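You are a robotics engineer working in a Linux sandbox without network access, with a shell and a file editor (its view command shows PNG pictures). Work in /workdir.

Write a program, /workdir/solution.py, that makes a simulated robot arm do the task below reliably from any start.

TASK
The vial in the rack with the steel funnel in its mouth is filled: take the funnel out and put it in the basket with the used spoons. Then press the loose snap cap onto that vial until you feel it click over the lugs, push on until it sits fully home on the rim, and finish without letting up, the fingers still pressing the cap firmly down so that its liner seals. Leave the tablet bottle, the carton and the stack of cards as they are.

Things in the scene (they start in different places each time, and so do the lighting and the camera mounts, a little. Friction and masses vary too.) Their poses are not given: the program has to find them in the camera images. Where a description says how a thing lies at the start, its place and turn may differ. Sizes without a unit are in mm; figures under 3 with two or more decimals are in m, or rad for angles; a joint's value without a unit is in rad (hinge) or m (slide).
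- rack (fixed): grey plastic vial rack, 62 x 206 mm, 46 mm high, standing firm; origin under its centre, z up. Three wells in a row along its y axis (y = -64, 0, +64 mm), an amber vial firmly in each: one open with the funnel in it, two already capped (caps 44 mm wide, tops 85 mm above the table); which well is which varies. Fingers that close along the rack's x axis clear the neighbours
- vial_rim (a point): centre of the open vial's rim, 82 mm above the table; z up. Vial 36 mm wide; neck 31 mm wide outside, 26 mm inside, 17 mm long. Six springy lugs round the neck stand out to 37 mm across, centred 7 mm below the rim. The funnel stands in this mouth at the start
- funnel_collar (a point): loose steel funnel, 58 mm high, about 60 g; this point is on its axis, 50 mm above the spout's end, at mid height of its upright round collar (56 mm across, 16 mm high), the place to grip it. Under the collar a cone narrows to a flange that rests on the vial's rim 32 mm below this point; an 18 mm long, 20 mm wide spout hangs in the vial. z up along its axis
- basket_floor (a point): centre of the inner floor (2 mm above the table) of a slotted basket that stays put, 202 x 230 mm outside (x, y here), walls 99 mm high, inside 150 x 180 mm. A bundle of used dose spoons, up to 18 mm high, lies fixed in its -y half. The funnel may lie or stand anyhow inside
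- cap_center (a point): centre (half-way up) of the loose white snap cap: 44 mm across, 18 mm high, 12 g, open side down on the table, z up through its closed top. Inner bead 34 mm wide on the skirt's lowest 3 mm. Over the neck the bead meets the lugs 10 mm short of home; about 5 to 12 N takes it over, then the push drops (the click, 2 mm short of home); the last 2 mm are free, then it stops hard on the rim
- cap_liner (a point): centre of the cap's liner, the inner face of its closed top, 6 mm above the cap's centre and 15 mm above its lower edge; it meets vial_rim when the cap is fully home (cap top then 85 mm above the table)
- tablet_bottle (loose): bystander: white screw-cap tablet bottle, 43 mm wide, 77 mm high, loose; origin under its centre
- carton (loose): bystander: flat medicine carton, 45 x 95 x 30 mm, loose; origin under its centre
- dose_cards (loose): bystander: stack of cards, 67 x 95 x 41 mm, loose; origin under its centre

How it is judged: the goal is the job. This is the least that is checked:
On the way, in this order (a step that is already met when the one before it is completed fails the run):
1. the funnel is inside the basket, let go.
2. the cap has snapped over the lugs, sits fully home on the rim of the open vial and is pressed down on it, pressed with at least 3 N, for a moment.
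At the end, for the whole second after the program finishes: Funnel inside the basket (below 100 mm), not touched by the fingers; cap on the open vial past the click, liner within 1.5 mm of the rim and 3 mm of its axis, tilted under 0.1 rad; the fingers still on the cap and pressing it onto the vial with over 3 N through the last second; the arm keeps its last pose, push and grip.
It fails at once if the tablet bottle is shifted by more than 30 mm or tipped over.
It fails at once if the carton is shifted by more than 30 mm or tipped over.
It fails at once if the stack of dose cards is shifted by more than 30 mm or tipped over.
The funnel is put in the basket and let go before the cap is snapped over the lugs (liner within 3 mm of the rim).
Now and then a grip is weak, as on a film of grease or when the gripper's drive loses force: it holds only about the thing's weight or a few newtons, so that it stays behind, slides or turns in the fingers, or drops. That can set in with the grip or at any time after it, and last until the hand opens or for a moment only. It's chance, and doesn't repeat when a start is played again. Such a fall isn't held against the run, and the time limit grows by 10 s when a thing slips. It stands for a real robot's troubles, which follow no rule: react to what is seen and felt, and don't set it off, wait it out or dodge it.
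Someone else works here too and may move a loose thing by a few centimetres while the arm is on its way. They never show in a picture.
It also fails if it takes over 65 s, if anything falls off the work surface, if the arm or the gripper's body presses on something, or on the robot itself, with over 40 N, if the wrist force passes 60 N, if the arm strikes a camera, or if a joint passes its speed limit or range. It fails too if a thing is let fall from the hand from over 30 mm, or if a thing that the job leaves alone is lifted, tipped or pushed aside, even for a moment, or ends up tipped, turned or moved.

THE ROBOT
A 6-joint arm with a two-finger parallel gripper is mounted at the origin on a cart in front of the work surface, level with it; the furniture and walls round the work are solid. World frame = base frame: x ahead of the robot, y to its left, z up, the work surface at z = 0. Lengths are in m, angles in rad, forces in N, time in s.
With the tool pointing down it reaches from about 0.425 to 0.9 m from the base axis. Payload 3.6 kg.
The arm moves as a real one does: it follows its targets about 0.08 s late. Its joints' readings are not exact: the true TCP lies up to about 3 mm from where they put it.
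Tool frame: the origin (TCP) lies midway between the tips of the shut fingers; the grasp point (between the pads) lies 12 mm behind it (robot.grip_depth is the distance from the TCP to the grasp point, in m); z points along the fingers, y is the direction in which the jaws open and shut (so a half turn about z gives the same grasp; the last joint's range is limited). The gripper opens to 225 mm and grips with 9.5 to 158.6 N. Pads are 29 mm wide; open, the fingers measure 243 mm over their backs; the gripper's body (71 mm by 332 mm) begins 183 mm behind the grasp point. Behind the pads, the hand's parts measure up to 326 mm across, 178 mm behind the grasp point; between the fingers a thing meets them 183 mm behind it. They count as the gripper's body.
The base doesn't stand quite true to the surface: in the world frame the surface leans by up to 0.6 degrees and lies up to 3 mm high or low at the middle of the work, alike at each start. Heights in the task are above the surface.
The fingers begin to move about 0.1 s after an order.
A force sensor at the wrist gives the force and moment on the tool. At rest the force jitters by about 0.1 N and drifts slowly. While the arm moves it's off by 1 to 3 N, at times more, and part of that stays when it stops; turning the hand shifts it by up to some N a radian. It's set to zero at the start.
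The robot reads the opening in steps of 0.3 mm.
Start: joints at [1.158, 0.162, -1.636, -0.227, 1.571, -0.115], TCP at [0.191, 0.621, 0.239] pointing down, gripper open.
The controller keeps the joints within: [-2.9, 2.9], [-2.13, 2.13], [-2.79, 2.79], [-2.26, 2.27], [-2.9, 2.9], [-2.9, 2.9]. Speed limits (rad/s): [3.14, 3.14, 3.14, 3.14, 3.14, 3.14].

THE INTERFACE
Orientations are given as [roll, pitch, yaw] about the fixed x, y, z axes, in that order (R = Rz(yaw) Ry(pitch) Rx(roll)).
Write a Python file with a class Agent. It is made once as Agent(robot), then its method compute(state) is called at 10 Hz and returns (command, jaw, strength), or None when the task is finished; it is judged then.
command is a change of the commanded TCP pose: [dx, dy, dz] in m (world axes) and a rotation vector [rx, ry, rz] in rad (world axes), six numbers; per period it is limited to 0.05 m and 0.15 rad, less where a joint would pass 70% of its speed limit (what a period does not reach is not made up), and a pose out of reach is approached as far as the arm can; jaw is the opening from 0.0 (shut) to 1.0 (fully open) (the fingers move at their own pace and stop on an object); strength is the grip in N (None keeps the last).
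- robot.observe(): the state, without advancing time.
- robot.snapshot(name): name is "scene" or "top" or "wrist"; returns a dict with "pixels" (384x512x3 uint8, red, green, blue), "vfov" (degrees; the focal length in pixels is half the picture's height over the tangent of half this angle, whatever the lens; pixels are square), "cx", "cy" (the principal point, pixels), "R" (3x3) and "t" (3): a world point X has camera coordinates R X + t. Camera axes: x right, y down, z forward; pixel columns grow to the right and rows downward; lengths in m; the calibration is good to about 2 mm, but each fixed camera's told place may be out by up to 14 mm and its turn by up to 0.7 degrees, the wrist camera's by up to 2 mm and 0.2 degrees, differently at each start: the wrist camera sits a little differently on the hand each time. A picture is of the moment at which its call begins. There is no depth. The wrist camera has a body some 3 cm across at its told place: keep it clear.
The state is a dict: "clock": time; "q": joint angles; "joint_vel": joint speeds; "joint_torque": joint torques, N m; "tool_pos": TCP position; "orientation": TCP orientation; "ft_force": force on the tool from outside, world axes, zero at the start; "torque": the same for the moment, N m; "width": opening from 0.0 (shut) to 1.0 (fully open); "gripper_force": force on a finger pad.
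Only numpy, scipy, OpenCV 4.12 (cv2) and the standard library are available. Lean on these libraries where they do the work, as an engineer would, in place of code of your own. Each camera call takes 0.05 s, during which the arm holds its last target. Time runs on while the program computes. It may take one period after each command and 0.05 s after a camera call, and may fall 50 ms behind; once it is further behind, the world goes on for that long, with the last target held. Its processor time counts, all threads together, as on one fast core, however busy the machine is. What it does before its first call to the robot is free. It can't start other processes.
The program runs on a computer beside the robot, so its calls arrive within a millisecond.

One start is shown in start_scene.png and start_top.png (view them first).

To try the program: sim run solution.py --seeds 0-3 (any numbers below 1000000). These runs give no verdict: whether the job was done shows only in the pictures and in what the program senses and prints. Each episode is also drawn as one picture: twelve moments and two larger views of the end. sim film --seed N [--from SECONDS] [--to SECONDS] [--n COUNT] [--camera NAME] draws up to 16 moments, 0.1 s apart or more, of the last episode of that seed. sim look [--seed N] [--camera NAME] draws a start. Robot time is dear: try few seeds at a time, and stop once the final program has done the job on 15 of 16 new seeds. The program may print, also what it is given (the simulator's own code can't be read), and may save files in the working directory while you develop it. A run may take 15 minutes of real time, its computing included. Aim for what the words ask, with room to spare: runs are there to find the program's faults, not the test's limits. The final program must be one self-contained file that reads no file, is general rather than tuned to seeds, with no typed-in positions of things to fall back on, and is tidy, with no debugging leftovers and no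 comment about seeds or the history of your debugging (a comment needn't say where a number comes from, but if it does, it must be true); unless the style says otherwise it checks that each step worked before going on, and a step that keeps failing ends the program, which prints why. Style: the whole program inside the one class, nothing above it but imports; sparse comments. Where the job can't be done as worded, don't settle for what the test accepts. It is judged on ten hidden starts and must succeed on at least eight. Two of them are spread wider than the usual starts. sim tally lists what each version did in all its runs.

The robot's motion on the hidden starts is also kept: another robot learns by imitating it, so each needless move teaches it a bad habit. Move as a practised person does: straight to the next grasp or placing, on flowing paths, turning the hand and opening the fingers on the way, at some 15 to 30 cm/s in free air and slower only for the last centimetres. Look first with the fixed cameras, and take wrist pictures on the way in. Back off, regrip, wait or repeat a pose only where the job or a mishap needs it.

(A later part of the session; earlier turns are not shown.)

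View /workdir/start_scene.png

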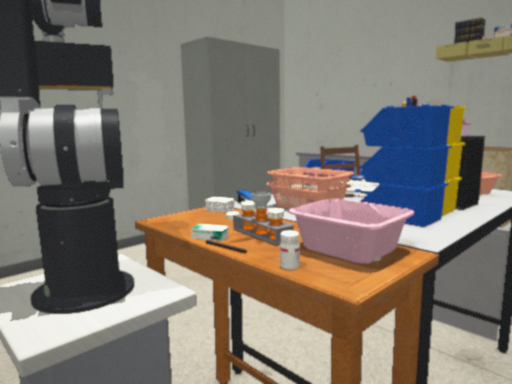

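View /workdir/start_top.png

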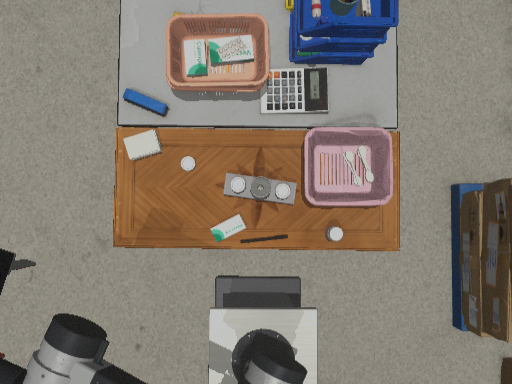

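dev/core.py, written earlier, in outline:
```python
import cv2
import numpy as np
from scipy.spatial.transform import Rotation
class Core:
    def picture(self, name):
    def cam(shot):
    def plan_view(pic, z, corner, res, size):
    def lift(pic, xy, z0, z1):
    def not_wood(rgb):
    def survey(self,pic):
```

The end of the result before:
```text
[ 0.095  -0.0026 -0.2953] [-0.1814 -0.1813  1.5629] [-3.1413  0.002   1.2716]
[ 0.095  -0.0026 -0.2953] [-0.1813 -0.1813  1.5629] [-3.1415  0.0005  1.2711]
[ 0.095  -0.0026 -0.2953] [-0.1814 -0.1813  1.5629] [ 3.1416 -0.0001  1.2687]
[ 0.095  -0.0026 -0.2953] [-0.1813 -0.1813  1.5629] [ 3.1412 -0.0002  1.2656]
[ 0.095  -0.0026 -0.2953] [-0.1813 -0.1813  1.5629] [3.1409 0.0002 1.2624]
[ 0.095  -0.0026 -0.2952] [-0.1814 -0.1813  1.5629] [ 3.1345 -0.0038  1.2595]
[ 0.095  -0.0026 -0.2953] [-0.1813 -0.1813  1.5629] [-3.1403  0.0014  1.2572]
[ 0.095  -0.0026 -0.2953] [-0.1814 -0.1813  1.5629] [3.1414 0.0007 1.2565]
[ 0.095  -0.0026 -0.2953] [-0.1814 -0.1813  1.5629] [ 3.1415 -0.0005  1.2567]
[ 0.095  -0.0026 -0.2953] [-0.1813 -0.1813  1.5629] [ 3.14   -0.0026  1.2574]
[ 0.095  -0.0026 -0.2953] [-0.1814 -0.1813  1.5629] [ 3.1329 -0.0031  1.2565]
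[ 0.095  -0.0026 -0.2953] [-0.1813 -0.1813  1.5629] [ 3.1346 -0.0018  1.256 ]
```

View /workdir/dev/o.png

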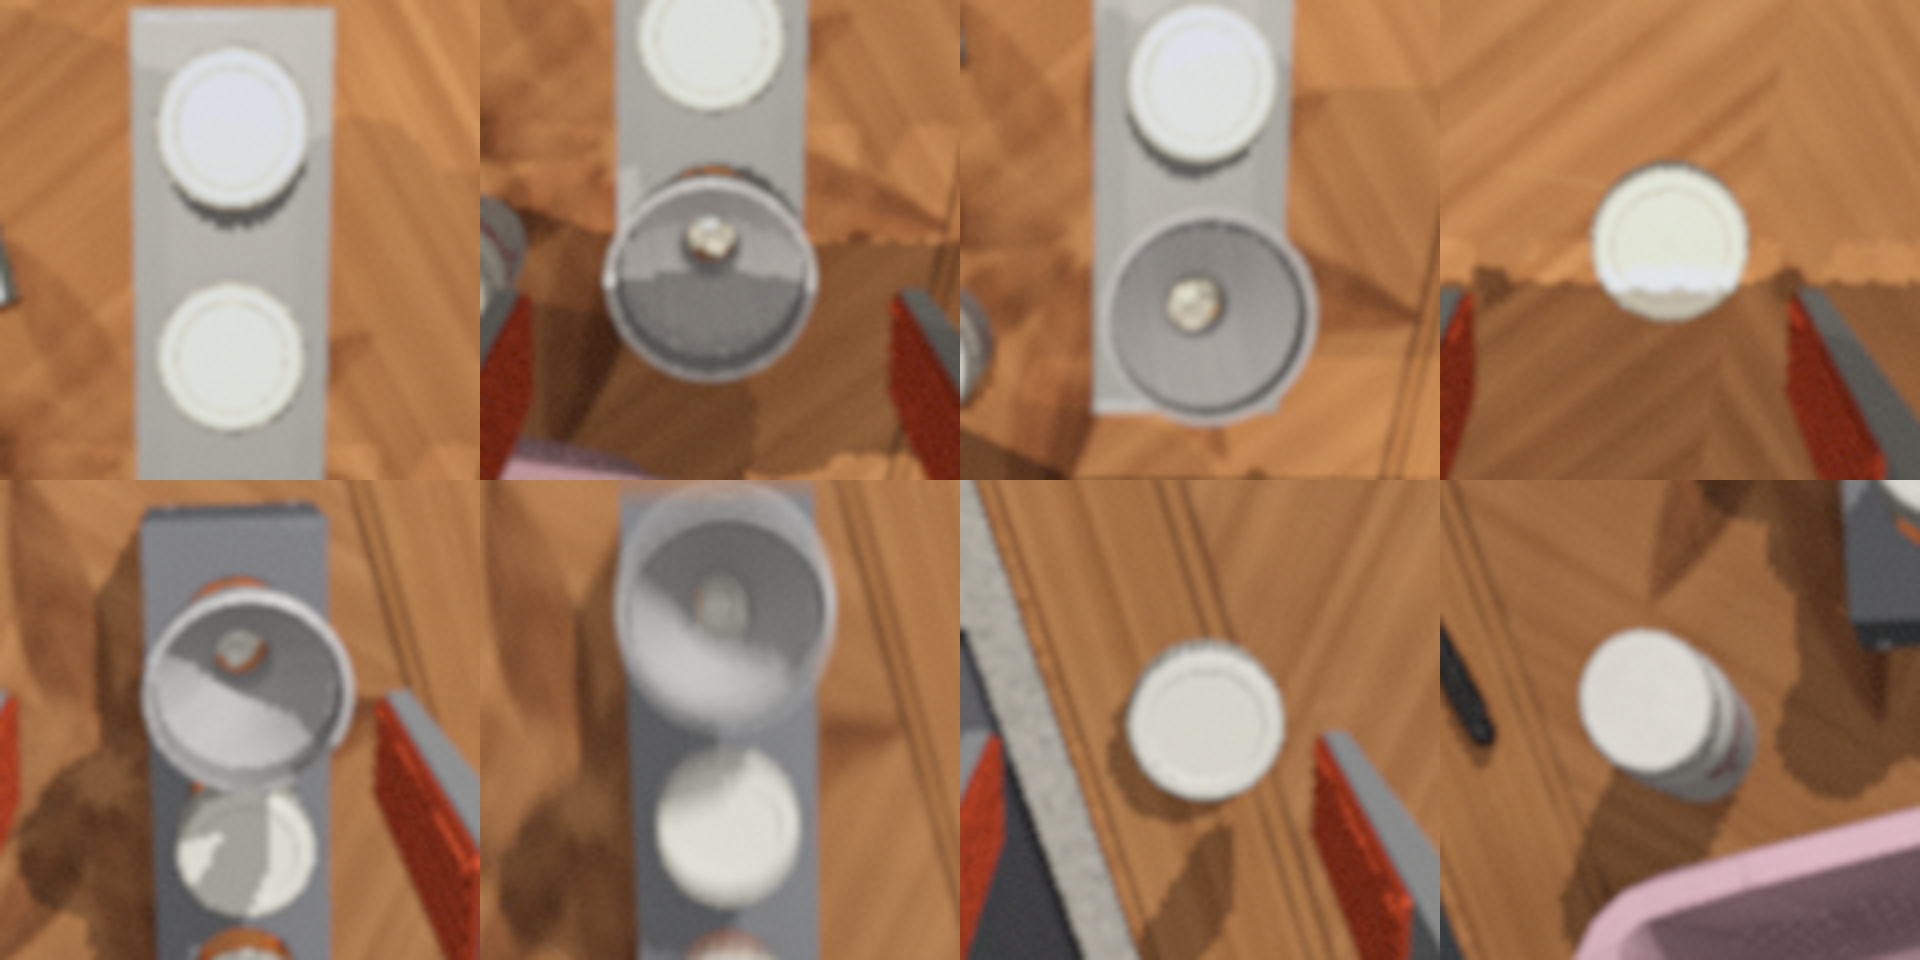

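```bash
cd /workdir/dev; cat > fit.py <<'E'
from core import *
import pickle,time
from scipy.optimize import least_squares
np.set_printoptions(precision=4,suppress=True,linewidth=160)
def circle(pic,guess,z,radius,reach):
    res=.001; n=int((radius+reach)/res)+8; corner=guess-n*res
    rgb=Core.plan_view(pic,z,corner,res,(2*n+1,2*n+1))
    light=np.log(cv2.GaussianBlur(rgb.min(2),(0,0),.7)+40)
    gx,gy=cv2.Sobel(light,-1,1,0,scale=1/8),cv2.Sobel(light,-1,0,1,scale=1/8)
    norm=np.hypot(gx,gy)+.02
    m=int(radius/res)+3
    u,v=np.meshgrid(*[np.arange(-m,m+1,dtype=np.float32)]*2);d=np.hypot(u,v)+1e-6
    ring=np.exp(-(d-radius/res)**2/2);ring/=ring.sum()
    vote=-cv2.filter2D(gx/norm,-1,ring*u/d)-cv2.filter2D(gy/norm,-1,ring*v/d)
    mask=cv2.circle(np.zeros(vote.shape,np.uint8),(n,n),int(reach/res),1,-1)
    _,score,_,c=cv2.minMaxLoc(vote,mask)
    a=np.linspace(0,2*np.pi,72,endpoint=False);rays=np.c_[np.cos(a),np.sin(a)]
    fit=np.r_[c,radius/res]
    grey=rgb.min(2)
    for span in (3,2):
        r=fit[2]+np.arange(-span-1,span+1.01,.25)
        pts=(fit[:2]+rays[:,None]*r[None,:,None]).astype(np.float32)
        prof=cv2.remap(grey,pts,None,cv2.INTER_CUBIC)
        fall=prof[:,:-8]-prof[:,8:]
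        k=fall.argmax(1); ok=(k>0)&(k<fall.shape[1]-1)&(fall.max(1)>8)
        w=np.clip(fall-.7*fall.max(1,keepdims=True),1e-6,None)
        edge=(w*r[4:-4]).sum(1)/w.sum(1)-fit[2]
        A=np.c_[rays,np.ones(72)];wt=ok*1.
        for _ in range(6):
            x=np.linalg.lstsq(A*wt[:,None],edge*wt,rcond=None)[0]
            e=edge-A@x; wt=ok/(1+(e/.5)**2)
        fit+=x
    return corner+fit[:2]*res,fit[2]*res,np.mean(ok&(abs(e)<.6)),score
if __name__=='__main__':
  for k,s in ((5358,8),(4962,11)):
    log,pics=pickle.load(open(f'p_{k}.pkl','rb'))
    Q=np.array([l[0]['q'] for l in log]);print(Q.min(0),Q.max(0))
    a=Core();a.survey(a.cam(pickle.load(open(f'seed{s}.pkl','rb'))['top']))
    T=[(w,.085,.022) for i,w in enumerate(a.wells) if i!=a.open]+[(a.wells[a.open],.122,.028)]+[(d[1],.018,.022) for d in a.discs[:2]]
    for g,z,r in T:
        print('target',g,z)
        for i,(st,c) in enumerate(pics):
            p=a.cam(c);t=time.time();xy,rr,q,sc=circle(p,g,z,r,.03)
            if q>.5 and sc>.3: print(i,st['tool_pos'].round(3),(xy*1000).round(1),round(rr*1000,2),round(q,2),round(sc,2),round(time.time()-t,4))
E
python3 fit.py
```

```text
[-0.5552 -0.2292 -2.2534 -0.8714  1.5705 -2.3006] [ 1.1577  0.1877 -1.6363 -0.2264  1.5725 -0.1153]
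target [0.527 0.063] 0.085
6 [0.498 0.063 0.158] [526.5  70. ] 21.35 0.83 0.76 0.0165
7 [0.528 0.01  0.151] [526.2  70.8] 20.77 1.0 0.61 0.0164
8 [0.537 0.    0.15 ] [525.9  71.2] 20.75 1.0 0.6 0.0167
9 [ 0.538 -0.008  0.151] [526.   70.8] 20.75 1.0 0.6 0.0165
10 [ 0.52  -0.06   0.156] [525.7  70.1] 21.09 0.99 0.63 0.0172
11 [ 0.493 -0.133  0.159] [526.1  70. ] 21.56 0.83 0.73 0.0169
15 [ 0.465 -0.151  0.16 ] [526.1  72.1] 21.75 0.56 0.6 0.0111
16 [ 0.466 -0.076  0.159] [526.1  72. ] 21.53 0.79 0.76 0.0118
17 [0.466 0.018 0.156] [525.6  72.4] 21.15 0.85 0.72 0.0116
19 [0.463 0.198 0.15 ] [525.7  72.5] 21.17 0.58 0.59 0.0124
target [0.5159 0.126 ] 0.085
5 [0.454 0.152 0.176] [515.8 132.8] 21.49 0.62 0.58 0.0116
6 [0.498 0.063 0.158] [515.4 133.1] 20.75 1.0 0.63 0.0115
7 [0.528 0.01  0.151] [515.2 133.6] 20.96 0.99 0.58 0.0118
8 [0.537 0.    0.15 ] [515.1 134. ] 20.95 1.0 0.58 0.0115
9 [ 0.538 -0.008  0.151] [515.1 133.5] 21.06 1.0 0.6 0.0116
10 [ 0.52  -0.06   0.156] [514.7 133. ] 21.29 0.96 0.66 0.0113
16 [ 0.466 -0.076  0.159] [515.2 134.9] 21.54 0.71 0.77 0.0117
17 [0.466 0.018 0.156] [514.9 135. ] 21.34 0.75 0.71 0.0116
18 [0.462 0.114 0.151] [514.6 135.2] 21.33 0.72 0.7 0.012
19 [0.463 0.198 0.15 ] [515.4 134.6] 21.76 0.62 0.6 0.0119
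20 [0.466 0.258 0.149] [515.  134.6] 21.43 0.72 0.71 0.0117
target [ 0.5381 -0.    ] 0.122
7 [0.528 0.01  0.151] [537.    7.4] 29.68 0.92 0.4 0.0128
8 [0.537 0.    0.15 ] [536.8   7.7] 29.58 0.88 0.34 0.0124
12 [ 0.47  -0.188  0.16 ] [537.    8.1] 29.5 0.9 0.31 0.0122
13 [ 0.463 -0.199  0.16 ] [537.3   8.4] 29.38 0.72 0.37 0.0127
14 [ 0.465 -0.196  0.162] [537.4   8.8] 29.5 0.74 0.36 0.0124
target [ 0.453 -0.038] 0.018
5 [0.454 0.152 0.176] [452.7 -48.1] 23.49 0.6 0.57 0.0112
6 [0.498 0.063 0.158] [446.7 -57.3] 22.66 0.75 0.81 0.0156
7 [0.528 0.01  0.151] [441.  -47.5] 21.89 0.58 0.61 0.0119
8 [0.537 0.    0.15 ] [440.2 -45.9] 22.47 0.81 0.82 0.0124
9 [ 0.538 -0.008  0.151] [440.2 -45.1] 22.46 0.94 0.83 0.0111
10 [ 0.52  -0.06   0.156] [443.1 -37.3] 22.77 0.96 0.84 0.0113
11 [ 0.493 -0.133  0.159] [447.8 -25.5] 23.1 1.0 0.85 0.0113
12 [ 0.47  -0.188  0.16 ] [451.3 -16. ] 22.79 1.0 0.86 0.0114
13 [ 0.463 -0.199  0.16 ] [452.4 -13.8] 22.74 0.99 0.86 0.0124
14 [ 0.465 -0.196  0.162] [452.6 -14.1] 22.75 1.0 0.86 0.0112
15 [ 0.465 -0.151  0.16 ] [452.1 -20.6] 23.0 1.0 0.85 0.0111
16 [ 0.466 -0.076  0.159] [451.7 -32.1] 22.88 0.92 0.83 0.0113
17 [0.466 0.018 0.156] [451.6 -47.1] 22.64 0.93 0.83 0.0112
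18 [0.462 0.114 0.151] [452.  -62.9] 23.21 0.88 0.83 0.0111
target [0.471 0.28 ] 0.018
3 [0.328 0.377 0.204] [473.5 284.3] 22.24 0.99 0.82 0.0116
4 [0.393 0.261 0.188] [473.  284.8] 22.34 0.99 0.86 0.0112
5 [0.454 0.152 0.176] [472.6 285.3] 22.04 1.0 0.88 0.011
6 [0.498 0.063 0.158] [472.4 285.8] 21.92 0.85 0.88 0.011
18 [0.462 0.114 0.151] [472.1 287.9] 22.05 1.0 0.88 0.0126
19 [0.463 0.198 0.15 ] [481.1 300.7] 21.95 1.0 0.89 0.0111
20 [0.466 0.258 0.149] [481.2 300.1] 22.06 1.0 0.88 0.0113
21 [0.47 0.28 0.15] [481.2 299.4] 22.12 1.0 0.88 0.0112
22 [0.471 0.28  0.15 ] [481.1 299.4] 22.12 0.99 0.88 0.0111
23 [0.476 0.282 0.147] [481.1 299.5] 22.12 1.0 0.88 0.011
24 [0.474 0.282 0.098] [480.9 299.8] 21.95 1.0 0.88 0.011
25 [0.473 0.281 0.056] [480.8 299.6] 21.84 0.99 0.88 0.0108
26 [0.472 0.281 0.051] [480.8 299.7] 21.9 0.99 0.88 0.011
[-0.661  -0.4218 -2.583  -0.8918  1.57   -1.9175] [ 1.1577  0.1618 -1.6363 -0.2264  1.5736 -0.1153]
target [ 0.5162 -0.0519] 0.085
7 [0.549 0.078 0.152] [538.7 -54.2] 22.04 1.0 0.81 0.0115
8 [0.556 0.07  0.15 ] [538.1 -53.3] 21.86 0.97 0.81 0.0113
9 [0.556 0.058 0.152] [537.9 -55.1] 22.09 0.88 0.78 0.0115
12 [ 0.474 -0.249  0.161] [536.9 -55.8] 21.53 0.62 0.81 0.0134
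15 [ 0.457 -0.22   0.16 ] [536.7 -51.5] 21.89 0.83 0.82 0.0119
16 [ 0.438 -0.143  0.158] [537.1 -51.2] 21.9 0.64 0.8 0.012
target [0.536 0.009] 0.085
7 [0.549 0.078 0.152] [556.5   7.3] 21.89 0.92 0.72 0.0117
8 [0.556 0.07  0.15 ] [555.9   8.2] 21.86 0.83 0.68 0.0114
9 [0.556 0.058 0.152] [555.6   6.4] 21.88 0.76 0.68 0.0114
16 [ 0.438 -0.143  0.158] [554.8  10.2] 22.15 0.6 0.77 0.0114
17 [ 0.415 -0.048  0.157] [554.5  10.7] 22.08 0.51 0.75 0.0117
18 [0.391 0.05  0.154] [555.1  10.8] 22.21 0.6 0.76 0.0118
19 [0.366 0.137 0.152] [554.8  10.6] 21.81 0.74 0.77 0.0114
target [0.5558 0.0699] 0.122
8 [0.556 0.07  0.15 ] [574.8  72.7] 26.08 0.53 0.41 0.013
9 [0.556 0.058 0.152] [572.8  67.3] 29.76 0.83 0.45 0.0128
10 [ 0.536 -0.031  0.156] [572.6  68.5] 29.64 0.57 0.49 0.013
17 [ 0.415 -0.048  0.157] [571.8  74. ] 29.78 0.51 0.46 0.0218
18 [0.391 0.05  0.154] [571.7  74.3] 29.35 0.62 0.45 0.0133
21 [0.348 0.218 0.15 ] [574.1  67.8] 29.72 0.74 0.43 0.0124
22 [0.348 0.219 0.15 ] [574.   67.6] 29.74 0.69 0.42 0.0125
23 [0.354 0.221 0.147] [573.5  68.4] 29.69 0.68 0.5 0.0177
target [ 0.416 -0.093] 0.018
7 [0.549 0.078 0.152] [440.1 -82.8] 20.83 0.56 0.53 0.0111
8 [0.556 0.07  0.15 ] [439.5 -81.7] 20.5 0.61 0.59 0.011
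11 [ 0.502 -0.154  0.158] [ 415.8 -104.4] 22.18 0.57 0.69 0.0133
12 [ 0.474 -0.249  0.161] [422.5 -83.8] 22.99 0.54 0.81 0.0148
13 [ 0.468 -0.268  0.161] [423.5 -78.6] 22.38 0.86 0.84 0.0152
14 [ 0.469 -0.266  0.161] [423.3 -78.3] 22.37 0.86 0.84 0.015
15 [ 0.457 -0.22   0.16 ] [425.1 -83.3] 23.41 0.67 0.79 0.0151
16 [ 0.438 -0.143  0.158] [428.1 -95.3] 23.67 0.56 0.72 0.0153
17 [ 0.415 -0.048  0.157] [ 431.1 -110.4] 23.13 0.71 0.71 0.0149
target [0.349 0.219] 0.018
3 [0.335 0.404 0.204] [372.2 216.7] 23.79 0.75 0.78 0.0147
4 [0.403 0.301 0.188] [372.5 217.3] 24.17 0.71 0.78 0.0151
5 [0.468 0.204 0.176] [371.8 217.8] 23.54 0.76 0.8 0.0153
6 [0.514 0.125 0.158] [371.3 217.3] 22.94 0.82 0.83 0.0151
7 [0.549 0.078 0.152] [370.  218.1] 22.03 0.92 0.85 0.015
8 [0.556 0.07  0.15 ] [369.3 218.9] 21.94 0.92 0.86 0.0149
9 [0.556 0.058 0.152] [369.2 217.3] 22.21 0.83 0.85 0.015
17 [ 0.415 -0.048  0.157] [368.3 220.5] 22.05 0.51 0.48 0.0146
19 [0.366 0.137 0.152] [368.1 221.4] 22.57 0.76 0.86 0.0145
20 [0.347 0.196 0.147] [368.4 220.9] 22.4 0.96 0.88 0.0119
21 [0.348 0.218 0.15 ] [368.8 219.7] 22.39 0.9 0.88 0.0112
22 [0.348 0.219 0.15 ] [368.8 219.7] 22.4 0.94 0.88 0.0114
23 [0.354 0.221 0.147] [368.8 219.9] 22.34 0.92 0.88 0.0112
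24 [0.353 0.221 0.098] [368.6 220.3] 22.24 0.92 0.88 0.0116
25 [0.353 0.22  0.056] [368.3 220. ] 22.13 0.85 0.88 0.011
26 [0.351 0.22  0.052] [368.3 219.8] 22.06 0.81 0.88 0.0122
```

```bash
cd /workdir; cat > solution.py <<'E'
import cv2
import numpy as np
from scipy.optimize import least_squares
from scipy.spatial.transform import Rotation


class Agent:
    DT = 0.1
    STROKE = 0.225
    SPEED, ACCEL = 0.28, 0.6
    GRID = 0.004
    CORNER = np.array([0.2, -0.64])
    WELLS = np.array([-0.064, 0.0, 0.064])
    CAP_R, CAP_H, HOME_TOP = 0.022, 0.018, 0.085
    COLLAR_R, COLLAR_Z = 0.028, 0.114
    BOTTLE_H, BASKET_H = 0.077, 0.099

    class Failed(Exception):
        pass

    class Slipped(Exception):
        pass

    def __init__(self, robot):
        cv2.setNumThreads(1)
        self.robot = robot
        self.state = robot.observe()
        self.cmd = self.tcp.copy()
        self.yaw = self.state["orientation"][2]
        self.vel = np.zeros(3)
        self.spin = 0.0
        self.opening, self.strength = self.STROKE, 20.0
        self.held = None
        self.sightings = []
        self.shift = np.zeros(2)
        self.level = 0.0
        self.plan = self.job()

    def compute(self, state):
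        self.state = state
        try:
            return next(self.plan, None)
        except self.Failed as why:
            print("Stopped:", why)
            return None

    @property
    def tcp(self):
        return np.array(self.state["tool_pos"])

    @property
    def gap(self):
        return self.state["width"] * self.STROKE

    @property
    def push(self):
        return self.state["ft_force"][2]

    def note(self, *a):
        pass

    # ---- pictures

    def picture(self, name):
        shot = self.robot.snapshot(name)
        f = shot["pixels"].shape[0] / 2 / np.tan(np.radians(shot["vfov"]) / 2)
        K = np.array([[f, 0, shot["cx"]], [0, f, shot["cy"]], [0, 0, 1]])
        R, t = np.array(shot["R"]), np.array(shot["t"])
        return {"rgb": shot["pixels"], "P": K @ np.c_[R, t], "eye": -R.T @ t, "tcp": self.tcp,
                "speed": np.linalg.norm(self.vel[:2])}

    @staticmethod
    def plan_view(pic, z, corner, res, size):
        """The picture redrawn on the level plane at height z; columns along x, rows along y."""
        H = pic["P"] @ np.array([[res, 0, corner[0]], [0, res, corner[1]], [0, 0, z], [0, 0, 1]])
        flags = cv2.INTER_LINEAR | cv2.WARP_INVERSE_MAP
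        return cv2.warpPerspective(pic["rgb"], H, size, flags=flags).astype(np.float32)

    @staticmethod
    def along_ray(eye, xy, z_from, z_to):
        return eye[:2] + (xy - eye[:2]) * (eye[2] - z_to) / (eye[2] - z_from)

    @staticmethod
    def axis(angle):
        return np.array([np.cos(angle), np.sin(angle)])

    @staticmethod
    def in_view(pic, xy, z):
        u, v, w = pic["P"] @ np.r_[xy, z, 1]
        return 15 < u / w < 497 and 15 < v / w < 295

    @staticmethod
    def largest_hull(mask):
        outlines, _ = cv2.findContours(mask.astype(np.uint8), cv2.RETR_EXTERNAL, cv2.CHAIN_APPROX_SIMPLE)
        if not outlines:
            raise Agent.Failed("the table or the basket is not in the top picture")
        return cv2.convexHull(max(outlines, key=cv2.contourArea))

    @staticmethod
    def contrast(mask, inner, outer):
        return cv2.filter2D(mask, -1, (inner / inner.sum() - outer / outer.sum()).astype(np.float32))

    def overhead(self, pic):
        """Masks of what is not wood and of what is pink, at the height of the rack's top."""
        r, g, b = self.plan_view(pic, 0.046, self.CORNER, self.GRID, (180, 320)).transpose(2, 0, 1)
        other = np.clip((b / (r + 1) - 0.45) / 0.25, 0, 1)
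        pink = ((r + b) / 2 - g > 0.07 * (g + 10)) & (b > 0.85 * g) & (r > 0.95 * b)
        return other, cv2.morphologyEx(pink.astype(np.uint8), cv2.MORPH_OPEN, np.ones((3, 3))), r > 30

    def survey(self):
        pic = self.picture("top")
        other, pink, lit = self.overhead(pic)
        self.table = cv2.fillConvexPoly(np.zeros_like(pink), self.largest_hull((other < 0.2) & lit), 1)
        rim = self.largest_hull(pink)
        self.in_basket = cv2.fillConvexPoly(np.zeros_like(pink), rim, 1)
        centre, _, turn = cv2.minAreaRect(rim)
        self.basket = self.along_ray(pic["eye"], self.CORNER + self.GRID * np.array(centre), 0.046, self.BASKET_H)
        self.basket_yaw = np.radians((turn + 45) % 90 - 45)
        self.things = other * self.table * (1 - self.in_basket)

        x0, y0, w, h = cv2.boundingRect(self.table)
        things = np.pad(self.things[y0:y0 + h, x0:x0 + w], 8)
        origin = self.CORNER + self.GRID * (np.array([x0, y0]) - 8)
        u, v = np.meshgrid(*[np.arange(-30, 31) * self.GRID] * 2)
        fits = []
        for yaw in np.radians(np.arange(-90, 90, 5)):
            c, s = self.axis(yaw)
            out = np.maximum(abs(u * c + v * s) - 0.031, abs(v * c - u * s) - 0.103)
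            _, score, _, at = cv2.minMaxLoc(self.contrast(things, out < 0, (out > 0) & (out < 0.012)))
            fits.append((score, yaw, at))
        score, yaw, at = max(fits)
        if score < 0.5:
            raise self.Failed("no rack in the top picture")
        self.rack = self.rack_from_top = np.r_[origin + self.GRID * np.array(at), yaw]
        whiteness = [np.percentile(self.plan_view(pic, self.HOME_TOP, self.well(k) - 0.015, 0.003, (11, 11)).min(2), 70)
                     for k in range(3)]
        self.open_well = int(np.argmin(whiteness))

        # The cap and the bottle's lid look alike from above; the wrist camera tells them apart by height.
        d = np.hypot(u, v)[21:-21, 21:-21]
        roundness = self.contrast(things, d < 0.020, (d > 0.026) & (d < 0.034))
        self.discs = []
        for _ in range(2):
            _, score, _, at = cv2.minMaxLoc(roundness)
            self.discs.append({"xy": origin + self.GRID * np.array(at), "rays": []})
            cv2.circle(roundness, at, 9, 0, -1)
        self.top_eye = pic["eye"]

    def well(self, k, rack=None):
        rack = self.rack if rack is None else rack
        return rack[:2] + self.WELLS[k] * self.axis(rack[2] + np.pi / 2)

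    def find_disc(self, pic, guess, z, reach, radius=CAP_R):
        """Centre of a light disc at height z within reach of the guess, or None."""
        res = 0.001
        n = int((radius + reach) / res) + 8
        grey = self.plan_view(pic, z, guess - n * res, res, (2 * n + 1,) * 2).min(2)
        light = np.log(cv2.GaussianBlur(grey, (0, 0), 0.7) + 40)
        gx, gy = cv2.Sobel(light, -1, 1, 0, scale=1 / 8), cv2.Sobel(light, -1, 0, 1, scale=1 / 8)
        norm = np.hypot(gx, gy) + 0.02
        m = int(radius / res) + 3
        u, v = np.meshgrid(*[np.arange(-m, m + 1, dtype=np.float32)] * 2)
        d = np.hypot(u, v) + 1e-6
        ring = np.exp(-(d - radius / res) ** 2 / 2)
        ring /= ring.sum() * d
        votes = -cv2.filter2D(gx / norm, -1, ring * u) - cv2.filter2D(gy / norm, -1, ring * v)
        near = cv2.circle(np.zeros(votes.shape, np.uint8), (n, n), int(reach / res), 1, -1)
        _, score, _, at = cv2.minMaxLoc(votes, near)

        rays = self.axis(np.linspace(0, 2 * np.pi, 72, endpoint=False)).T
        A = np.c_[rays, np.ones(len(rays))]
        fit = np.r_[at, radius / res]
        for span in (4, 3):
            r = np.arange(-span, span + 0.01, 0.25)
            points = fit[:2] + rays[:, None] * (fit[2] + r)[None, :, None]
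            profile = cv2.remap(grey, points.astype(np.float32), None, cv2.INTER_CUBIC)
            fall = profile[:, :-8] - profile[:, 8:]
            peak = fall.argmax(1)
            valid = (peak > 0) & (peak < fall.shape[1] - 1) & (fall.max(1) > 8)
            crest = np.clip(fall - 0.7 * fall.max(1, keepdims=True), 1e-6, None)
            edge = crest @ r[4:-4] / crest.sum(1)
            weight = valid * 1.0
            for _ in range(6):
                change = np.linalg.lstsq(A * weight[:, None], edge * weight, rcond=None)[0]
                miss = edge - A @ change
                weight = valid / (1 + (miss / 0.5) ** 2)
            fit += change
        share = np.mean(valid & (abs(miss) < 0.6))
        self.note("disc", round(z, 4), (guess + (fit[:2] - n) * res).round(4), round(fit[2], 2), round(share, 2), round(score, 2))
        if score < 0.3 or share < 0.55 or abs(fit[2] * res - radius) > 0.0025:
            return None
        return guess + (fit[:2] - n) * res

    def see_rack(self, pic):
        """Refits the rack's pose and height to all sightings of its two capped vials."""
        z = self.HOME_TOP + self.level
        reach = 0.012 if self.sightings else 0.032
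        seen = {}
        for k in {0, 1, 2} - {self.open_well}:
            if self.in_view(pic, self.well(k), z):
                xy = self.find_disc(pic, self.well(k), z, reach)
                if xy is not None:
                    seen[k] = xy
                    self.sightings.append((k, pic["eye"], xy, z, 0.0004 + 0.008 * pic["speed"]))
        if not seen:
            return seen

        def misfit(x):
            misses = [(self.along_ray(eye, xy, z, self.HOME_TOP + x[3]) - self.well(k, x)) / sigma
                      for k, eye, xy, z, sigma in self.sightings]
            return np.r_[np.ravel(misses), (x[2] - self.rack_from_top[2]) / 0.05, x[3] / 0.003]

        x = least_squares(misfit, np.r_[self.rack, self.level], loss="soft_l1", x_scale=[1, 1, 10, 1], max_nfev=15).x
        self.rack, self.level = x[:3], x[3]
        self.shift = self.rack[:2] - self.rack_from_top[:2]
        self.note("rack", x.round(4))
        return seen

    def see_discs(self, pic):
        z = (self.CAP_H + self.BOTTLE_H) / 2
        for disc in self.discs:
            guess = disc["xy"] + self.shift
            if self.in_view(pic, guess, z):
                xy = self.find_disc(pic, guess, z, 0.045, radius=0.0205)
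                if xy is not None:
                    disc["rays"].append((pic["eye"], xy, z))

    def disc_height(self, disc):
        slopes = np.array([(xy - eye[:2]) / (z - eye[2]) for eye, xy, z in disc["rays"]]).reshape(-1, 2)
        if len(slopes) < 2 or np.ptp(slopes, axis=0).max() < 0.12:
            return (self.CAP_H + self.BOTTLE_H) / 2
        feet = np.array([self.along_ray(eye, xy, z, 0) for eye, xy, z in disc["rays"]])
        slopes, feet = slopes - slopes.mean(0), feet - feet.mean(0)
        return -(slopes * feet).sum() / (slopes ** 2).sum()

    # ---- motion

    def step(self, delta=(0, 0, 0), turn=0.0):
        self.vel, self.spin = np.array(delta) / self.DT, turn / self.DT
        self.cmd = self.cmd + delta
        self.yaw += turn
        yield np.r_[delta, 0, 0, turn], self.opening / self.STROKE, self.strength
        if self.held and self.gap < self.held - 0.008:
            self.held = None
            raise self.Slipped

    def brake(self, distance, decel):
        """The speed from which the motion stops within the distance."""
        h = decel * self.DT / 2
        return min(np.sqrt(2 * decel * abs(distance) + h * h) - h, abs(distance) / self.DT)

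    def travel(self, aim, leave=0.0, cruise=0.0, entry=0.0, slope=1.0, guard=None):
        """One flowing move: up to `leave`, across at `cruise`, down a slope to `entry`, straight down to the goal.
        aim(left) gives the goal and yaw anew each period. Returns False if the force guard stops it."""
        left = np.inf
        free = False
        for _ in range(120):
            goal, yaw = aim(left)
            to_go = goal - self.cmd
            across, left = np.linalg.norm(to_go[:2]), np.linalg.norm(to_go)
            if left < 0.0004 and abs(yaw - self.yaw) < 0.005:
                return True
            if guard is not None and across < 0.006 and self.push > guard:
                return False
            free = free or self.cmd[2] + self.vel[2] * self.DT >= leave
            if not free:
                height = max(cruise, leave + 0.002)
            elif across < 0.006 and abs(yaw - self.yaw) < 0.1:
                height = goal[2]
            else:
                height = max(goal[2], min(max(cruise, entry), entry + slope * across))
            climb = height - self.cmd[2]
            want = np.r_[to_go[:2] / max(across, 1e-9) * min(self.SPEED, self.brake(across, 0.45)) * free,
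                         np.sign(climb) * min(0.22, self.brake(climb, 0.6 if climb > 0 or across > 0.006 else 0.3))]
            want *= min(1, self.SPEED / max(np.linalg.norm(want), 1e-9))
            change = want - self.vel
            limit = self.ACCEL * self.DT
            change[:2] *= min(1, limit / max(np.linalg.norm(change[:2]), 1e-9))
            change[2] = np.clip(change[2], -limit, limit)
            spin = np.sign(yaw - self.yaw) * min(0.9, self.brake(yaw - self.yaw, 2.0)) * free
            spin = np.clip(spin, self.spin - 0.25, self.spin + 0.25)
            yield from self.step((self.vel + change) * self.DT, spin * self.DT)
        raise self.Failed("a move did not arrive")

    @staticmethod
    def at_marks(marks, action):
        """A function of the distance left that calls action once as each mark is passed."""
        marks = list(marks)

        def check(left):
            if marks and left < marks[0]:
                marks[:] = [m for m in marks if m <= left]
                action()
        return check

    def close(self, strength):
        self.opening, self.strength = 0.0, strength
        for i in range(15):
            before = self.gap
            yield from self.step()
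            if i >= 2 and abs(before - self.gap) < 0.0005:
                break

    def release(self, opening):
        self.held, self.opening = None, opening
        for _ in range(12):
            yield from self.step()
            if self.gap > opening - 0.008:
                return
        raise self.Failed("the fingers did not open")

    @property
    def rack_grip(self):
        return self.rack[2] + np.pi / 2

    # ---- the job

    def job(self):
        self.survey()
        yield from self.take_funnel()
        yield from self.put_in_basket()
        yield from self.take_cap()
        yield from self.bring_cap()
        yield from self.press()

    def look_round(self):
        pic = self.picture("wrist")
        self.see_rack(pic)
        self.see_discs(pic)

    def take_funnel(self):
        self.opening = 0.086
        look = self.at_marks((0.36, 0.24, 0.12, 0.06, 0.035), self.look_round)

        def aim(left):
            look(left)
            return np.r_[self.well(self.open_well), self.COLLAR_Z + self.level - self.robot.grip_depth], self.rack_grip

        span = np.linalg.norm(self.well(self.open_well) - self.cmd[:2])
        yield from self.travel(aim, cruise=self.cmd[2], entry=0.14, slope=(self.cmd[2] - 0.14) / span)
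        yield from self.close(20)
        self.look_round()
        self.held = self.gap

    def put_in_basket(self):
        spot = self.basket + self.shift + 0.035 * self.axis(self.basket_yaw + np.pi / 2)
        yaw = self.basket_yaw + np.pi / 2
        yaw += np.clip(self.yaw - yaw, -0.4, 0.4)
        goal = np.r_[spot, 0.046 + self.level]
        look = self.at_marks((0.11,), self.look_round)

        def aim(left):
            look(left)
            return goal, yaw
        yield from self.travel(aim, leave=self.cmd[2] + 0.035, cruise=0.175, entry=0.135, guard=8)
        yield from self.release(0.08)

    def take_cap(self):
        self.note("heights", [self.disc_height(d) for d in self.discs])
        disc = min(self.discs, key=self.disc_height)
        self.cap = self.along_ray(self.top_eye, disc["xy"], 0.046, self.CAP_H) + self.shift

        def see():
            pic = self.picture("wrist")
            self.see_rack(pic)
            if self.in_view(pic, self.cap, self.CAP_H):
                xy = self.find_disc(pic, self.cap, self.CAP_H + self.level, 0.05)
                if xy is not None:
                    self.cap = xy
        look = self.at_marks((0.33, 0.26, 0.19, 0.13, 0.08, 0.05, 0.025), see)

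        def aim(left):
            look(left)
            return np.r_[self.cap, 0.006 + self.level], self.rack_grip
        yield from self.travel(aim, leave=0.1, cruise=0.13, entry=0.055, guard=8)
        self.picture("wrist")
        yield from self.close(60)
        self.held = self.gap
        self.cap_top = self.CAP_H + self.level - self.tcp[2]

    def bring_cap(self):
        self.offset = np.zeros(2)
        self.trim = np.zeros(2)

        def see():
            pic = self.picture("wrist")
            seen = self.see_rack(pic)
            xy = self.find_disc(pic, pic["tcp"][:2], pic["tcp"][2] + self.cap_top, 0.012)
            if xy is not None:
                self.offset = xy - pic["tcp"][:2]
            if seen and pic["speed"] < 0.05:
                self.trim = np.mean([xy - self.well(k) for k, xy in seen.items()], axis=0)
            self.note("offset", self.offset, self.trim)
        see()
        look = self.at_marks((0.1, 0.03, 0.006), see)

        def aim(left):
            look(left)
            return np.r_[self.well(self.open_well) + self.trim - self.offset, 0.106 + self.level - self.cap_top], self.rack_grip
        yield from self.travel(aim, leave=0.06, cruise=0.125, entry=0.108)
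        for _ in range(2):
            yield from self.step()
            yield from self.step()
            see()
            yield from self.step(np.r_[aim(1)[0][:2] - self.tcp[:2], 0])

    def press(self):
        zero = self.push
        for i in range(70):
            top = self.tcp[2] + self.cap_top - self.level - self.HOME_TOP
            self.note("press", round(top * 1000, 2), round((self.cmd[2] - self.tcp[2]) * 1000, 2), self.state["ft_force"].round(1), self.state["torque"].round(2), self.tcp.round(4))
            if self.push - zero > 20:
                break
            yield from self.step((0, 0, -0.0005))
        for i in range(12):
            yield from self.step()
            self.note("hold", self.tcp.round(5), self.state["ft_force"].round(1))
        self.picture("wrist")
E
cat > dev/run.py <<'E'
import sys,pickle,os;sys.path.insert(0,'/workdir')
import numpy as np, solution
class Agent(solution.Agent):
    def __init__(s,robot):
        s.L=[];s.pics=[];s.notes=[];super().__init__(robot)
    def note(s,*a): s.notes.append(f"{s.state['clock']:.2f} "+' '.join(map(str,a)))
    def picture(s,name):
        p=super().picture(name);s.pics.append((name,s.state,p));s.note('PIC',len(s.pics)-1,name,s.tcp.round(4),round(p['speed'],3));return p
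    def compute(s,st):
        try: r=super().compute(st)
        except Exception:
            import traceback;traceback.print_exc(file=sys.stdout);r=None
        s.L.append((st,s.cmd.copy(),r))
        if r is None:
            key='%05d'%(abs(int(s.pics[0][2]['eye'].sum()*1e7))%100000)
            pickle.dump((s.L,s.pics),open(f'/workdir/dev/r_{key}.pkl','wb'));open(f'/workdir/dev/r_{key}.txt','w').write('\n'.join(s.notes)+'\n');print('key',key)
        return r
E
sim run dev/run.py --seeds 0; cat dev/r_*.txt
```

```text
seed 0: ran (21.84 s, 0.09 s of it while the program computed)
  peaks (forces smoothed over 0.04 s; joint_speed as a share of its limit): {'wrist_N': 30.37, 'joint_speed': 0.28}
  printed:
    key 34462
seed 0 drawn, picture: /workdir/pics/film_15_0.png
1 run
0.00 PIC 0 top [0.1906 0.6211 0.238 ] 0.0
1.84 PIC 1 wrist [0.3394 0.2491 0.1891] 0.278
1.84 disc 0.085 [0.4916 0.0593] 22.34 0.39 0.41
1.84 disc 0.0475 [0.4402 0.2574] 20.94 1.0 0.87
2.39 PIC 2 wrist [0.3917 0.1205 0.1732] 0.278
2.39 disc 0.085 [ 0.4799 -0.0066] 20.88 0.15 0.31
2.39 disc 0.085 [0.4917 0.0601] 21.77 0.72 0.7
2.39 rack [ 0.4752 -0.0017 -0.2618  0.    ]
2.39 disc 0.0475 [0.4431 0.2489] 20.69 1.0 0.89
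2.84 PIC 3 wrist [0.4282 0.017  0.1566] 0.267
2.84 disc 0.085 [ 0.4728 -0.001 ] 21.8 0.74 0.7
2.84 disc 0.085 [0.4911 0.0601] 21.49 0.86 0.8
2.84 rack [ 4.734e-01 -1.200e-03 -2.790e-01  1.000e-04]
3.19 PIC 4 wrist [ 0.4454 -0.0407  0.1439] 0.129
3.19 disc 0.0851 [ 0.4729 -0.0011] 21.48 1.0 0.78
3.19 disc 0.0851 [0.4909 0.0599] 21.5 0.97 0.78
3.19 rack [ 4.730e-01 -1.300e-03 -2.841e-01 -1.000e-04]
3.54 PIC 5 wrist [ 0.4599 -0.0637  0.1354] 0.0
3.54 disc 0.0849 [ 0.4728 -0.0011] 21.41 1.0 0.76
3.54 disc 0.0849 [0.4909 0.0599] 21.5 1.0 0.79
3.54 rack [ 0.4728 -0.0013 -0.2888 -0.0008]
4.39 PIC 6 wrist [ 0.4551 -0.0624  0.1029] 0.0
4.39 disc 0.0842 [ 0.4729 -0.0011] 21.44 1.0 0.77
4.39 disc 0.0842 [0.491  0.0599] 21.52 1.0 0.79
4.39 rack [ 0.4728 -0.0013 -0.2886 -0.0013]
5.94 PIC 7 wrist [ 0.5489 -0.219   0.1342] 0.0
5.94 disc 0.0837 [ 0.4721 -0.0007] 21.58 1.0 0.83
5.94 rack [ 0.4727 -0.0013 -0.2901 -0.    ]
5.94 disc 0.0475 [ 0.3908 -0.1884] 20.46 0.49 0.48
6.99 heights [np.float64(0.017563503766984404), 0.0475]
8.39 PIC 8 wrist [ 0.5061 -0.0161  0.1312] 0.28
8.39 disc 0.085 [ 0.4732 -0.0012] 21.77 0.76 0.71
8.39 disc 0.085 [0.4911 0.0597] 21.54 1.0 0.79
8.39 rack [ 0.4727 -0.0013 -0.29   -0.    ]
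8.64 PIC 9 wrist [0.4946 0.0388 0.1314] 0.28
8.64 disc 0.085 [ 0.4735 -0.0008] 22.31 0.62 0.73
8.64 disc 0.085 [0.4912 0.06  ] 21.62 0.99 0.79
8.64 rack [ 4.727e-01 -1.300e-03 -2.900e-01 -1.000e-04]
8.64 disc 0.0179 [0.445  0.2519] 21.88 0.99 0.88
8.99 PIC 10 wrist [0.4762 0.1213 0.1314] 0.28
8.99 disc 0.0849 [0.4749 0.0013] 23.36 0.21 0.61
8.99 disc 0.0849 [0.4919 0.0611] 22.87 0.57 0.71
8.99 rack [ 4.727e-01 -1.300e-03 -2.902e-01 -1.000e-04]
8.99 disc 0.0179 [0.4454 0.2514] 22.15 1.0 0.88
9.44 PIC 11 wrist [0.4513 0.2175 0.1218] 0.166
9.44 disc 0.0179 [0.4458 0.2515] 22.25 1.0 0.88
9.79 PIC 12 wrist [0.4473 0.2498 0.0756] 0.026
9.79 disc 0.0179 [0.446  0.2517] 22.18 0.96 0.88
10.04 PIC 13 wrist [0.4471 0.252  0.0416] 0.0
10.04 disc 0.0179 [0.446  0.2515] 22.15 0.93 0.87
10.19 PIC 14 wrist [0.447  0.252  0.0281] 0.002
10.19 disc 0.0179 [0.446  0.2515] 22.17 0.86 0.87
10.54 PIC 15 wrist [0.4462 0.2517 0.0076] 0.0
11.19 PIC 16 wrist [0.4461 0.2521 0.0065] 0.0
11.19 disc 0.0179 [0.4469 0.2509] 21.87 0.86 0.87
11.19 offset [ 0.00084923 -0.00120866] [0. 0.]
12.74 PIC 17 wrist [0.4537 0.0195 0.1245] 0.256
12.74 disc 0.0849 [ 0.4765 -0.0026] 22.01 0.21 0.31
12.74 disc 0.0849 [0.4911 0.06  ] 21.53 1.0 0.79
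12.74 rack [ 4.727e-01 -1.300e-03 -2.902e-01 -1.000e-04]
12.74 disc 0.1359 [0.4544 0.0183] 21.8 0.81 0.81
12.74 offset [ 0.00071547 -0.00116802] [0. 0.]
13.29 PIC 18 wrist [ 0.4552 -0.0586  0.1179] 0.026
13.29 disc 0.0849 [ 0.4728 -0.0011] 21.4 1.0 0.77
13.29 disc 0.0849 [0.4909 0.0598] 21.5 1.0 0.79
13.29 rack [ 4.727e-01 -1.300e-03 -2.903e-01 -2.000e-04]
13.29 disc 0.1293 [ 0.456  -0.0597] 21.98 0.92 0.87
13.29 offset [ 0.00081831 -0.00108847] [-1.20078582e-05 -1.61904550e-05]
13.64 PIC 19 wrist [ 0.4537 -0.0613  0.0962] 0.0
13.64 disc 0.0848 [ 0.4729 -0.0011] 21.35 1.0 0.77
13.64 disc 0.0848 [0.491  0.0599] 21.48 0.96 0.79
13.64 rack [ 4.727e-01 -1.300e-03 -2.897e-01 -3.000e-04]
13.64 disc 0.1076 [ 0.4546 -0.0624] 21.96 0.86 0.86
13.64 offset [ 0.00084206 -0.00109362] [ 5.91661295e-05 -2.63258972e-05]
13.89 PIC 20 wrist [ 0.4537 -0.0616  0.0951] 0.0
13.89 disc 0.0847 [ 0.4729 -0.0011] 21.4 1.0 0.77
13.89 disc 0.0847 [0.491  0.0599] 21.46 0.99 0.78
13.89 rack [ 0.4728 -0.0013 -0.2894 -0.0005]
13.89 disc 0.1064 [ 0.4546 -0.0627] 21.96 0.89 0.86
13.89 offset [ 0.00085836 -0.00111495] [6.61716098e-05 1.75855378e-05]
14.24 PIC 21 wrist [ 0.4535 -0.0616  0.0949] 0.0
14.24 disc 0.0845 [ 0.4729 -0.0011] 21.37 1.0 0.77
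14.24 disc 0.0845 [0.4911 0.0599] 21.48 0.97 0.78
14.24 rack [ 0.4728 -0.0013 -0.2894 -0.0006]
14.24 disc 0.1063 [ 0.4544 -0.0626] 21.98 0.88 0.86
14.24 offset [ 0.00085204 -0.00108631] [ 7.87869518e-05 -8.08866329e-06]
14.39 press 21.87 -0.49 [0.1 0.2 0.2] [ 0.04  0.   -0.  ] [ 0.4536 -0.0613  0.0949]
14.49 press 21.85 -0.97 [-0.2  0.1  0.1] [ 0.    0.06 -0.  ] [ 0.4538 -0.0613  0.0949]
14.59 press 21.54 -1.16 [0.1 0.1 0.1] [0.   0.01 0.01] [ 0.4541 -0.0614  0.0946]
14.69 press 20.73 -0.85 [-0.1  0.1 -0. ] [ 0.01  0.02 -0.01] [ 0.4538 -0.0613  0.0938]
14.79 press 20.2 -0.81 [-0.   0.   0.2] [ 0.02  0.02 -0.01] [ 0.4538 -0.0613  0.0932]
14.89 press 19.71 -0.83 [-0.2 -0.1  0.2] [ 0.01  0.03 -0.01] [ 0.4538 -0.0613  0.0928]
14.99 press 19.21 -0.83 [0.  0.1 0.1] [0.02 0.01 0.  ] [ 0.4538 -0.0613  0.0923]
15.09 press 18.73 -0.85 [-0.3  0.3  0.2] [ 0.01  0.02 -0.01] [ 0.4538 -0.0613  0.0918]
15.19 press 18.23 -0.85 [0.2 0.3 0.2] [ 0.02  0.01 -0.01] [ 0.4538 -0.0613  0.0913]
15.29 press 17.73 -0.85 [-0.2  0.3  0.1] [ 0.02  0.01 -0.  ] [ 0.4538 -0.0613  0.0908]
15.39 press 17.23 -0.85 [ 0.  -0.2  0.3] [ 0.02 -0.   -0.01] [ 0.4538 -0.0613  0.0903]
15.49 press 16.73 -0.85 [-0.2 -0.   0.2] [0.02 0.02 0.  ] [ 0.4538 -0.0613  0.0898]
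15.59 press 16.24 -0.86 [-0.1 -0.2  0.3] [0.01 0.   0.  ] [ 0.4538 -0.0613  0.0893]
15.69 press 15.73 -0.85 [ 0.  -0.1 -0.1] [ 0.01 -0.01  0.  ] [ 0.4538 -0.0613  0.0888]
15.79 press 15.23 -0.85 [0.4 0.2 0.1] [0.02 0.   0.  ] [ 0.4538 -0.0613  0.0883]
15.89 press 14.74 -0.86 [0.2 0.1 0. ] [0.01 0.02 0.02] [ 0.4538 -0.0613  0.0878]
15.99 press 14.23 -0.85 [-0.2  0.1  0.3] [ 0.02  0.03 -0.  ] [ 0.4538 -0.0613  0.0873]
16.09 press 13.73 -0.84 [0.1 0.2 0.3] [ 0.01  0.02 -0.  ] [ 0.4538 -0.0613  0.0868]
16.19 press 13.23 -0.85 [0.2 0.2 0.1] [ 0.02  0.03 -0.01] [ 0.4538 -0.0613  0.0863]
16.29 press 12.73 -0.84 [-0.  -0.1  0.2] [0.02 0.01 0.  ] [ 0.4538 -0.0613  0.0858]
16.39 press 12.23 -0.85 [-0.3 -0.   0.4] [ 0.03  0.02 -0.01] [ 0.4539 -0.061   0.0853]
16.49 press 11.73 -0.85 [-0.1  0.1  0.2] [0.02 0.03 0.  ] [ 0.4539 -0.061   0.0848]
16.59 press 11.23 -0.85 [-0.2 -0.  -0. ] [0.01 0.02 0.  ] [ 0.4539 -0.061   0.0843]
16.69 press 10.74 -0.85 [-0.4  0.5  0.1] [0.03 0.02 0.01] [ 0.4539 -0.061   0.0838]
16.79 press 10.23 -0.84 [-0.   0.1 -0.1] [ 0.02  0.01 -0.01] [ 0.4539 -0.061   0.0833]
16.89 press 9.74 -0.85 [ 0.3 -0.   0.2] [ 0.02  0.02 -0.01] [ 0.4539 -0.061   0.0828]
16.99 press 9.28 -0.9 [-0.1 -0.2  1.2] [-0.08  0.03  0.  ] [ 0.454  -0.0611  0.0823]
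17.09 press 8.97 -1.09 [-0.8 -0.1  4.3] [-0.06  0.34  0.01] [ 0.4542 -0.0611  0.082 ]
17.19 press 8.69 -1.31 [-1.5  0.3  7.6] [ 0.04  0.62 -0.01] [ 0.4544 -0.0612  0.0817]
17.29 press 8.41 -1.53 [-2.7 -0.9  9.1] [-0.2   0.99 -0.02] [ 0.4546 -0.0613  0.0815]
17.39 press 8.02 -1.63 [-2.4  0.   9.7] [ 0.09  0.95 -0.01] [ 0.4547 -0.0613  0.0811]
17.49 press 7.41 -1.52 [-1.3 -0.3  6.1] [-0.18  0.54  0.01] [ 0.4546 -0.0613  0.0804]
17.59 press 6.52 -1.14 [-0.2 -0.7  0.9] [-0.37  0.08 -0.  ] [ 0.4542 -0.0612  0.0796]
17.69 press 5.76 -0.87 [ 0.1 -1.1  0. ] [-0.46 -0.14 -0.01] [ 0.4539 -0.0611  0.0788]
17.79 press 5.2 -0.82 [ 0.2 -1.4  0.9] [-0.52 -0.14  0.  ] [ 0.4539 -0.0611  0.0782]
17.89 press 4.68 -0.8 [ 0.7 -0.6 -0.3] [-0.41 -0.31 -0.01] [ 0.4539 -0.061   0.0777]
17.99 press 4.04 -0.66 [ 0.7 -1.7 -2.3] [-0.64 -0.37 -0.01] [ 0.4537 -0.061   0.0771]
18.09 press 3.45 -0.57 [ 1.1 -1.7 -3.5] [-0.65 -0.49 -0.01] [ 0.4536 -0.061   0.0765]
18.19 press 2.8 -0.42 [ 2.  -1.9 -7.1] [-0.7  -0.71 -0.01] [ 0.4534 -0.0609  0.0758]
18.29 press 2.31 -0.43 [ 2.1 -2.  -6.7] [-0.71 -0.68 -0.02] [ 0.4534 -0.0609  0.0754]
18.39 press 2.01 -0.63 [ 1.5 -1.9 -5.4] [-0.66 -0.45 -0.01] [ 0.4536 -0.061   0.075 ]
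18.49 press 1.66 -0.78 [ 0.3 -1.  -3.3] [-0.32 -0.1  -0.  ] [ 0.4538 -0.0608  0.0747]
18.59 press 1.37 -0.99 [-0.3 -0.  -0.7] [-0.07  0.03 -0.01] [ 0.4541 -0.0608  0.0744]
18.69 press 1.04 -1.16 [-0.1  0.1  0.1] [ 0.01  0.02 -0.02] [ 0.4543 -0.0608  0.0741]
18.79 press 0.5 -1.11 [0.1 0.1 0.4] [0.01 0.02 0.02] [ 0.4542 -0.0608  0.0735]
18.89 press -0.11 -1.0 [0.1 0.2 0.3] [-0.    0.02 -0.  ] [ 0.4541 -0.0608  0.0729]
18.99 press -0.67 -0.95 [-0.  -0.3  0. ] [ 0.01  0.01 -0.  ] [ 0.454  -0.0607  0.0724]
19.09 press -0.94 -1.18 [-1.5  0.1  5.5] [0.17 0.55 0.01] [ 0.4543 -0.0608  0.0721]
19.19 press -0.97 -1.64 [-3.1  1.  11.7] [0.34 1.12 0.01] [ 0.4548 -0.061   0.0721]
19.29 press -1.04 -2.08 [-7.9  1.4 20.5] [0.61 2.89 0.01] [ 0.4553 -0.0611  0.072 ]
19.39 hold [ 0.45548 -0.0612   0.07198] [-12.5   2.4  27.4]
19.49 hold [ 0.45548 -0.06121  0.07197] [-12.5   2.2  27.5]
19.59 hold [ 0.45548 -0.0612   0.07197] [-12.7   2.4  27.5]
19.69 hold [ 0.45548 -0.0612   0.07197] [-12.6   2.3  27.5]
19.79 hold [ 0.45548 -0.0612   0.07197] [-12.7   2.5  27.5]
19.89 hold [ 0.45548 -0.0612   0.07198] [-12.6   2.4  27.6]
19.99 hold [ 0.45549 -0.06121  0.07198] [-12.5   2.4  27.5]
20.09 hold [ 0.45548 -0.06121  0.07197] [-12.7   2.4  27.5]
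20.19 hold [ 0.45548 -0.0612   0.07197] [-12.5   2.3  27.6]
20.29 hold [ 0.45548 -0.0612   0.07197] [-12.6   2.3  27.5]
20.39 hold [ 0.45548 -0.0612   0.07197] [-12.6   2.3  27.6]
20.49 hold [ 0.45548 -0.06119  0.07197] [-12.8   2.4  27.4]
20.49 PIC 22 wrist [ 0.4555 -0.0612  0.072 ] 0.0
```

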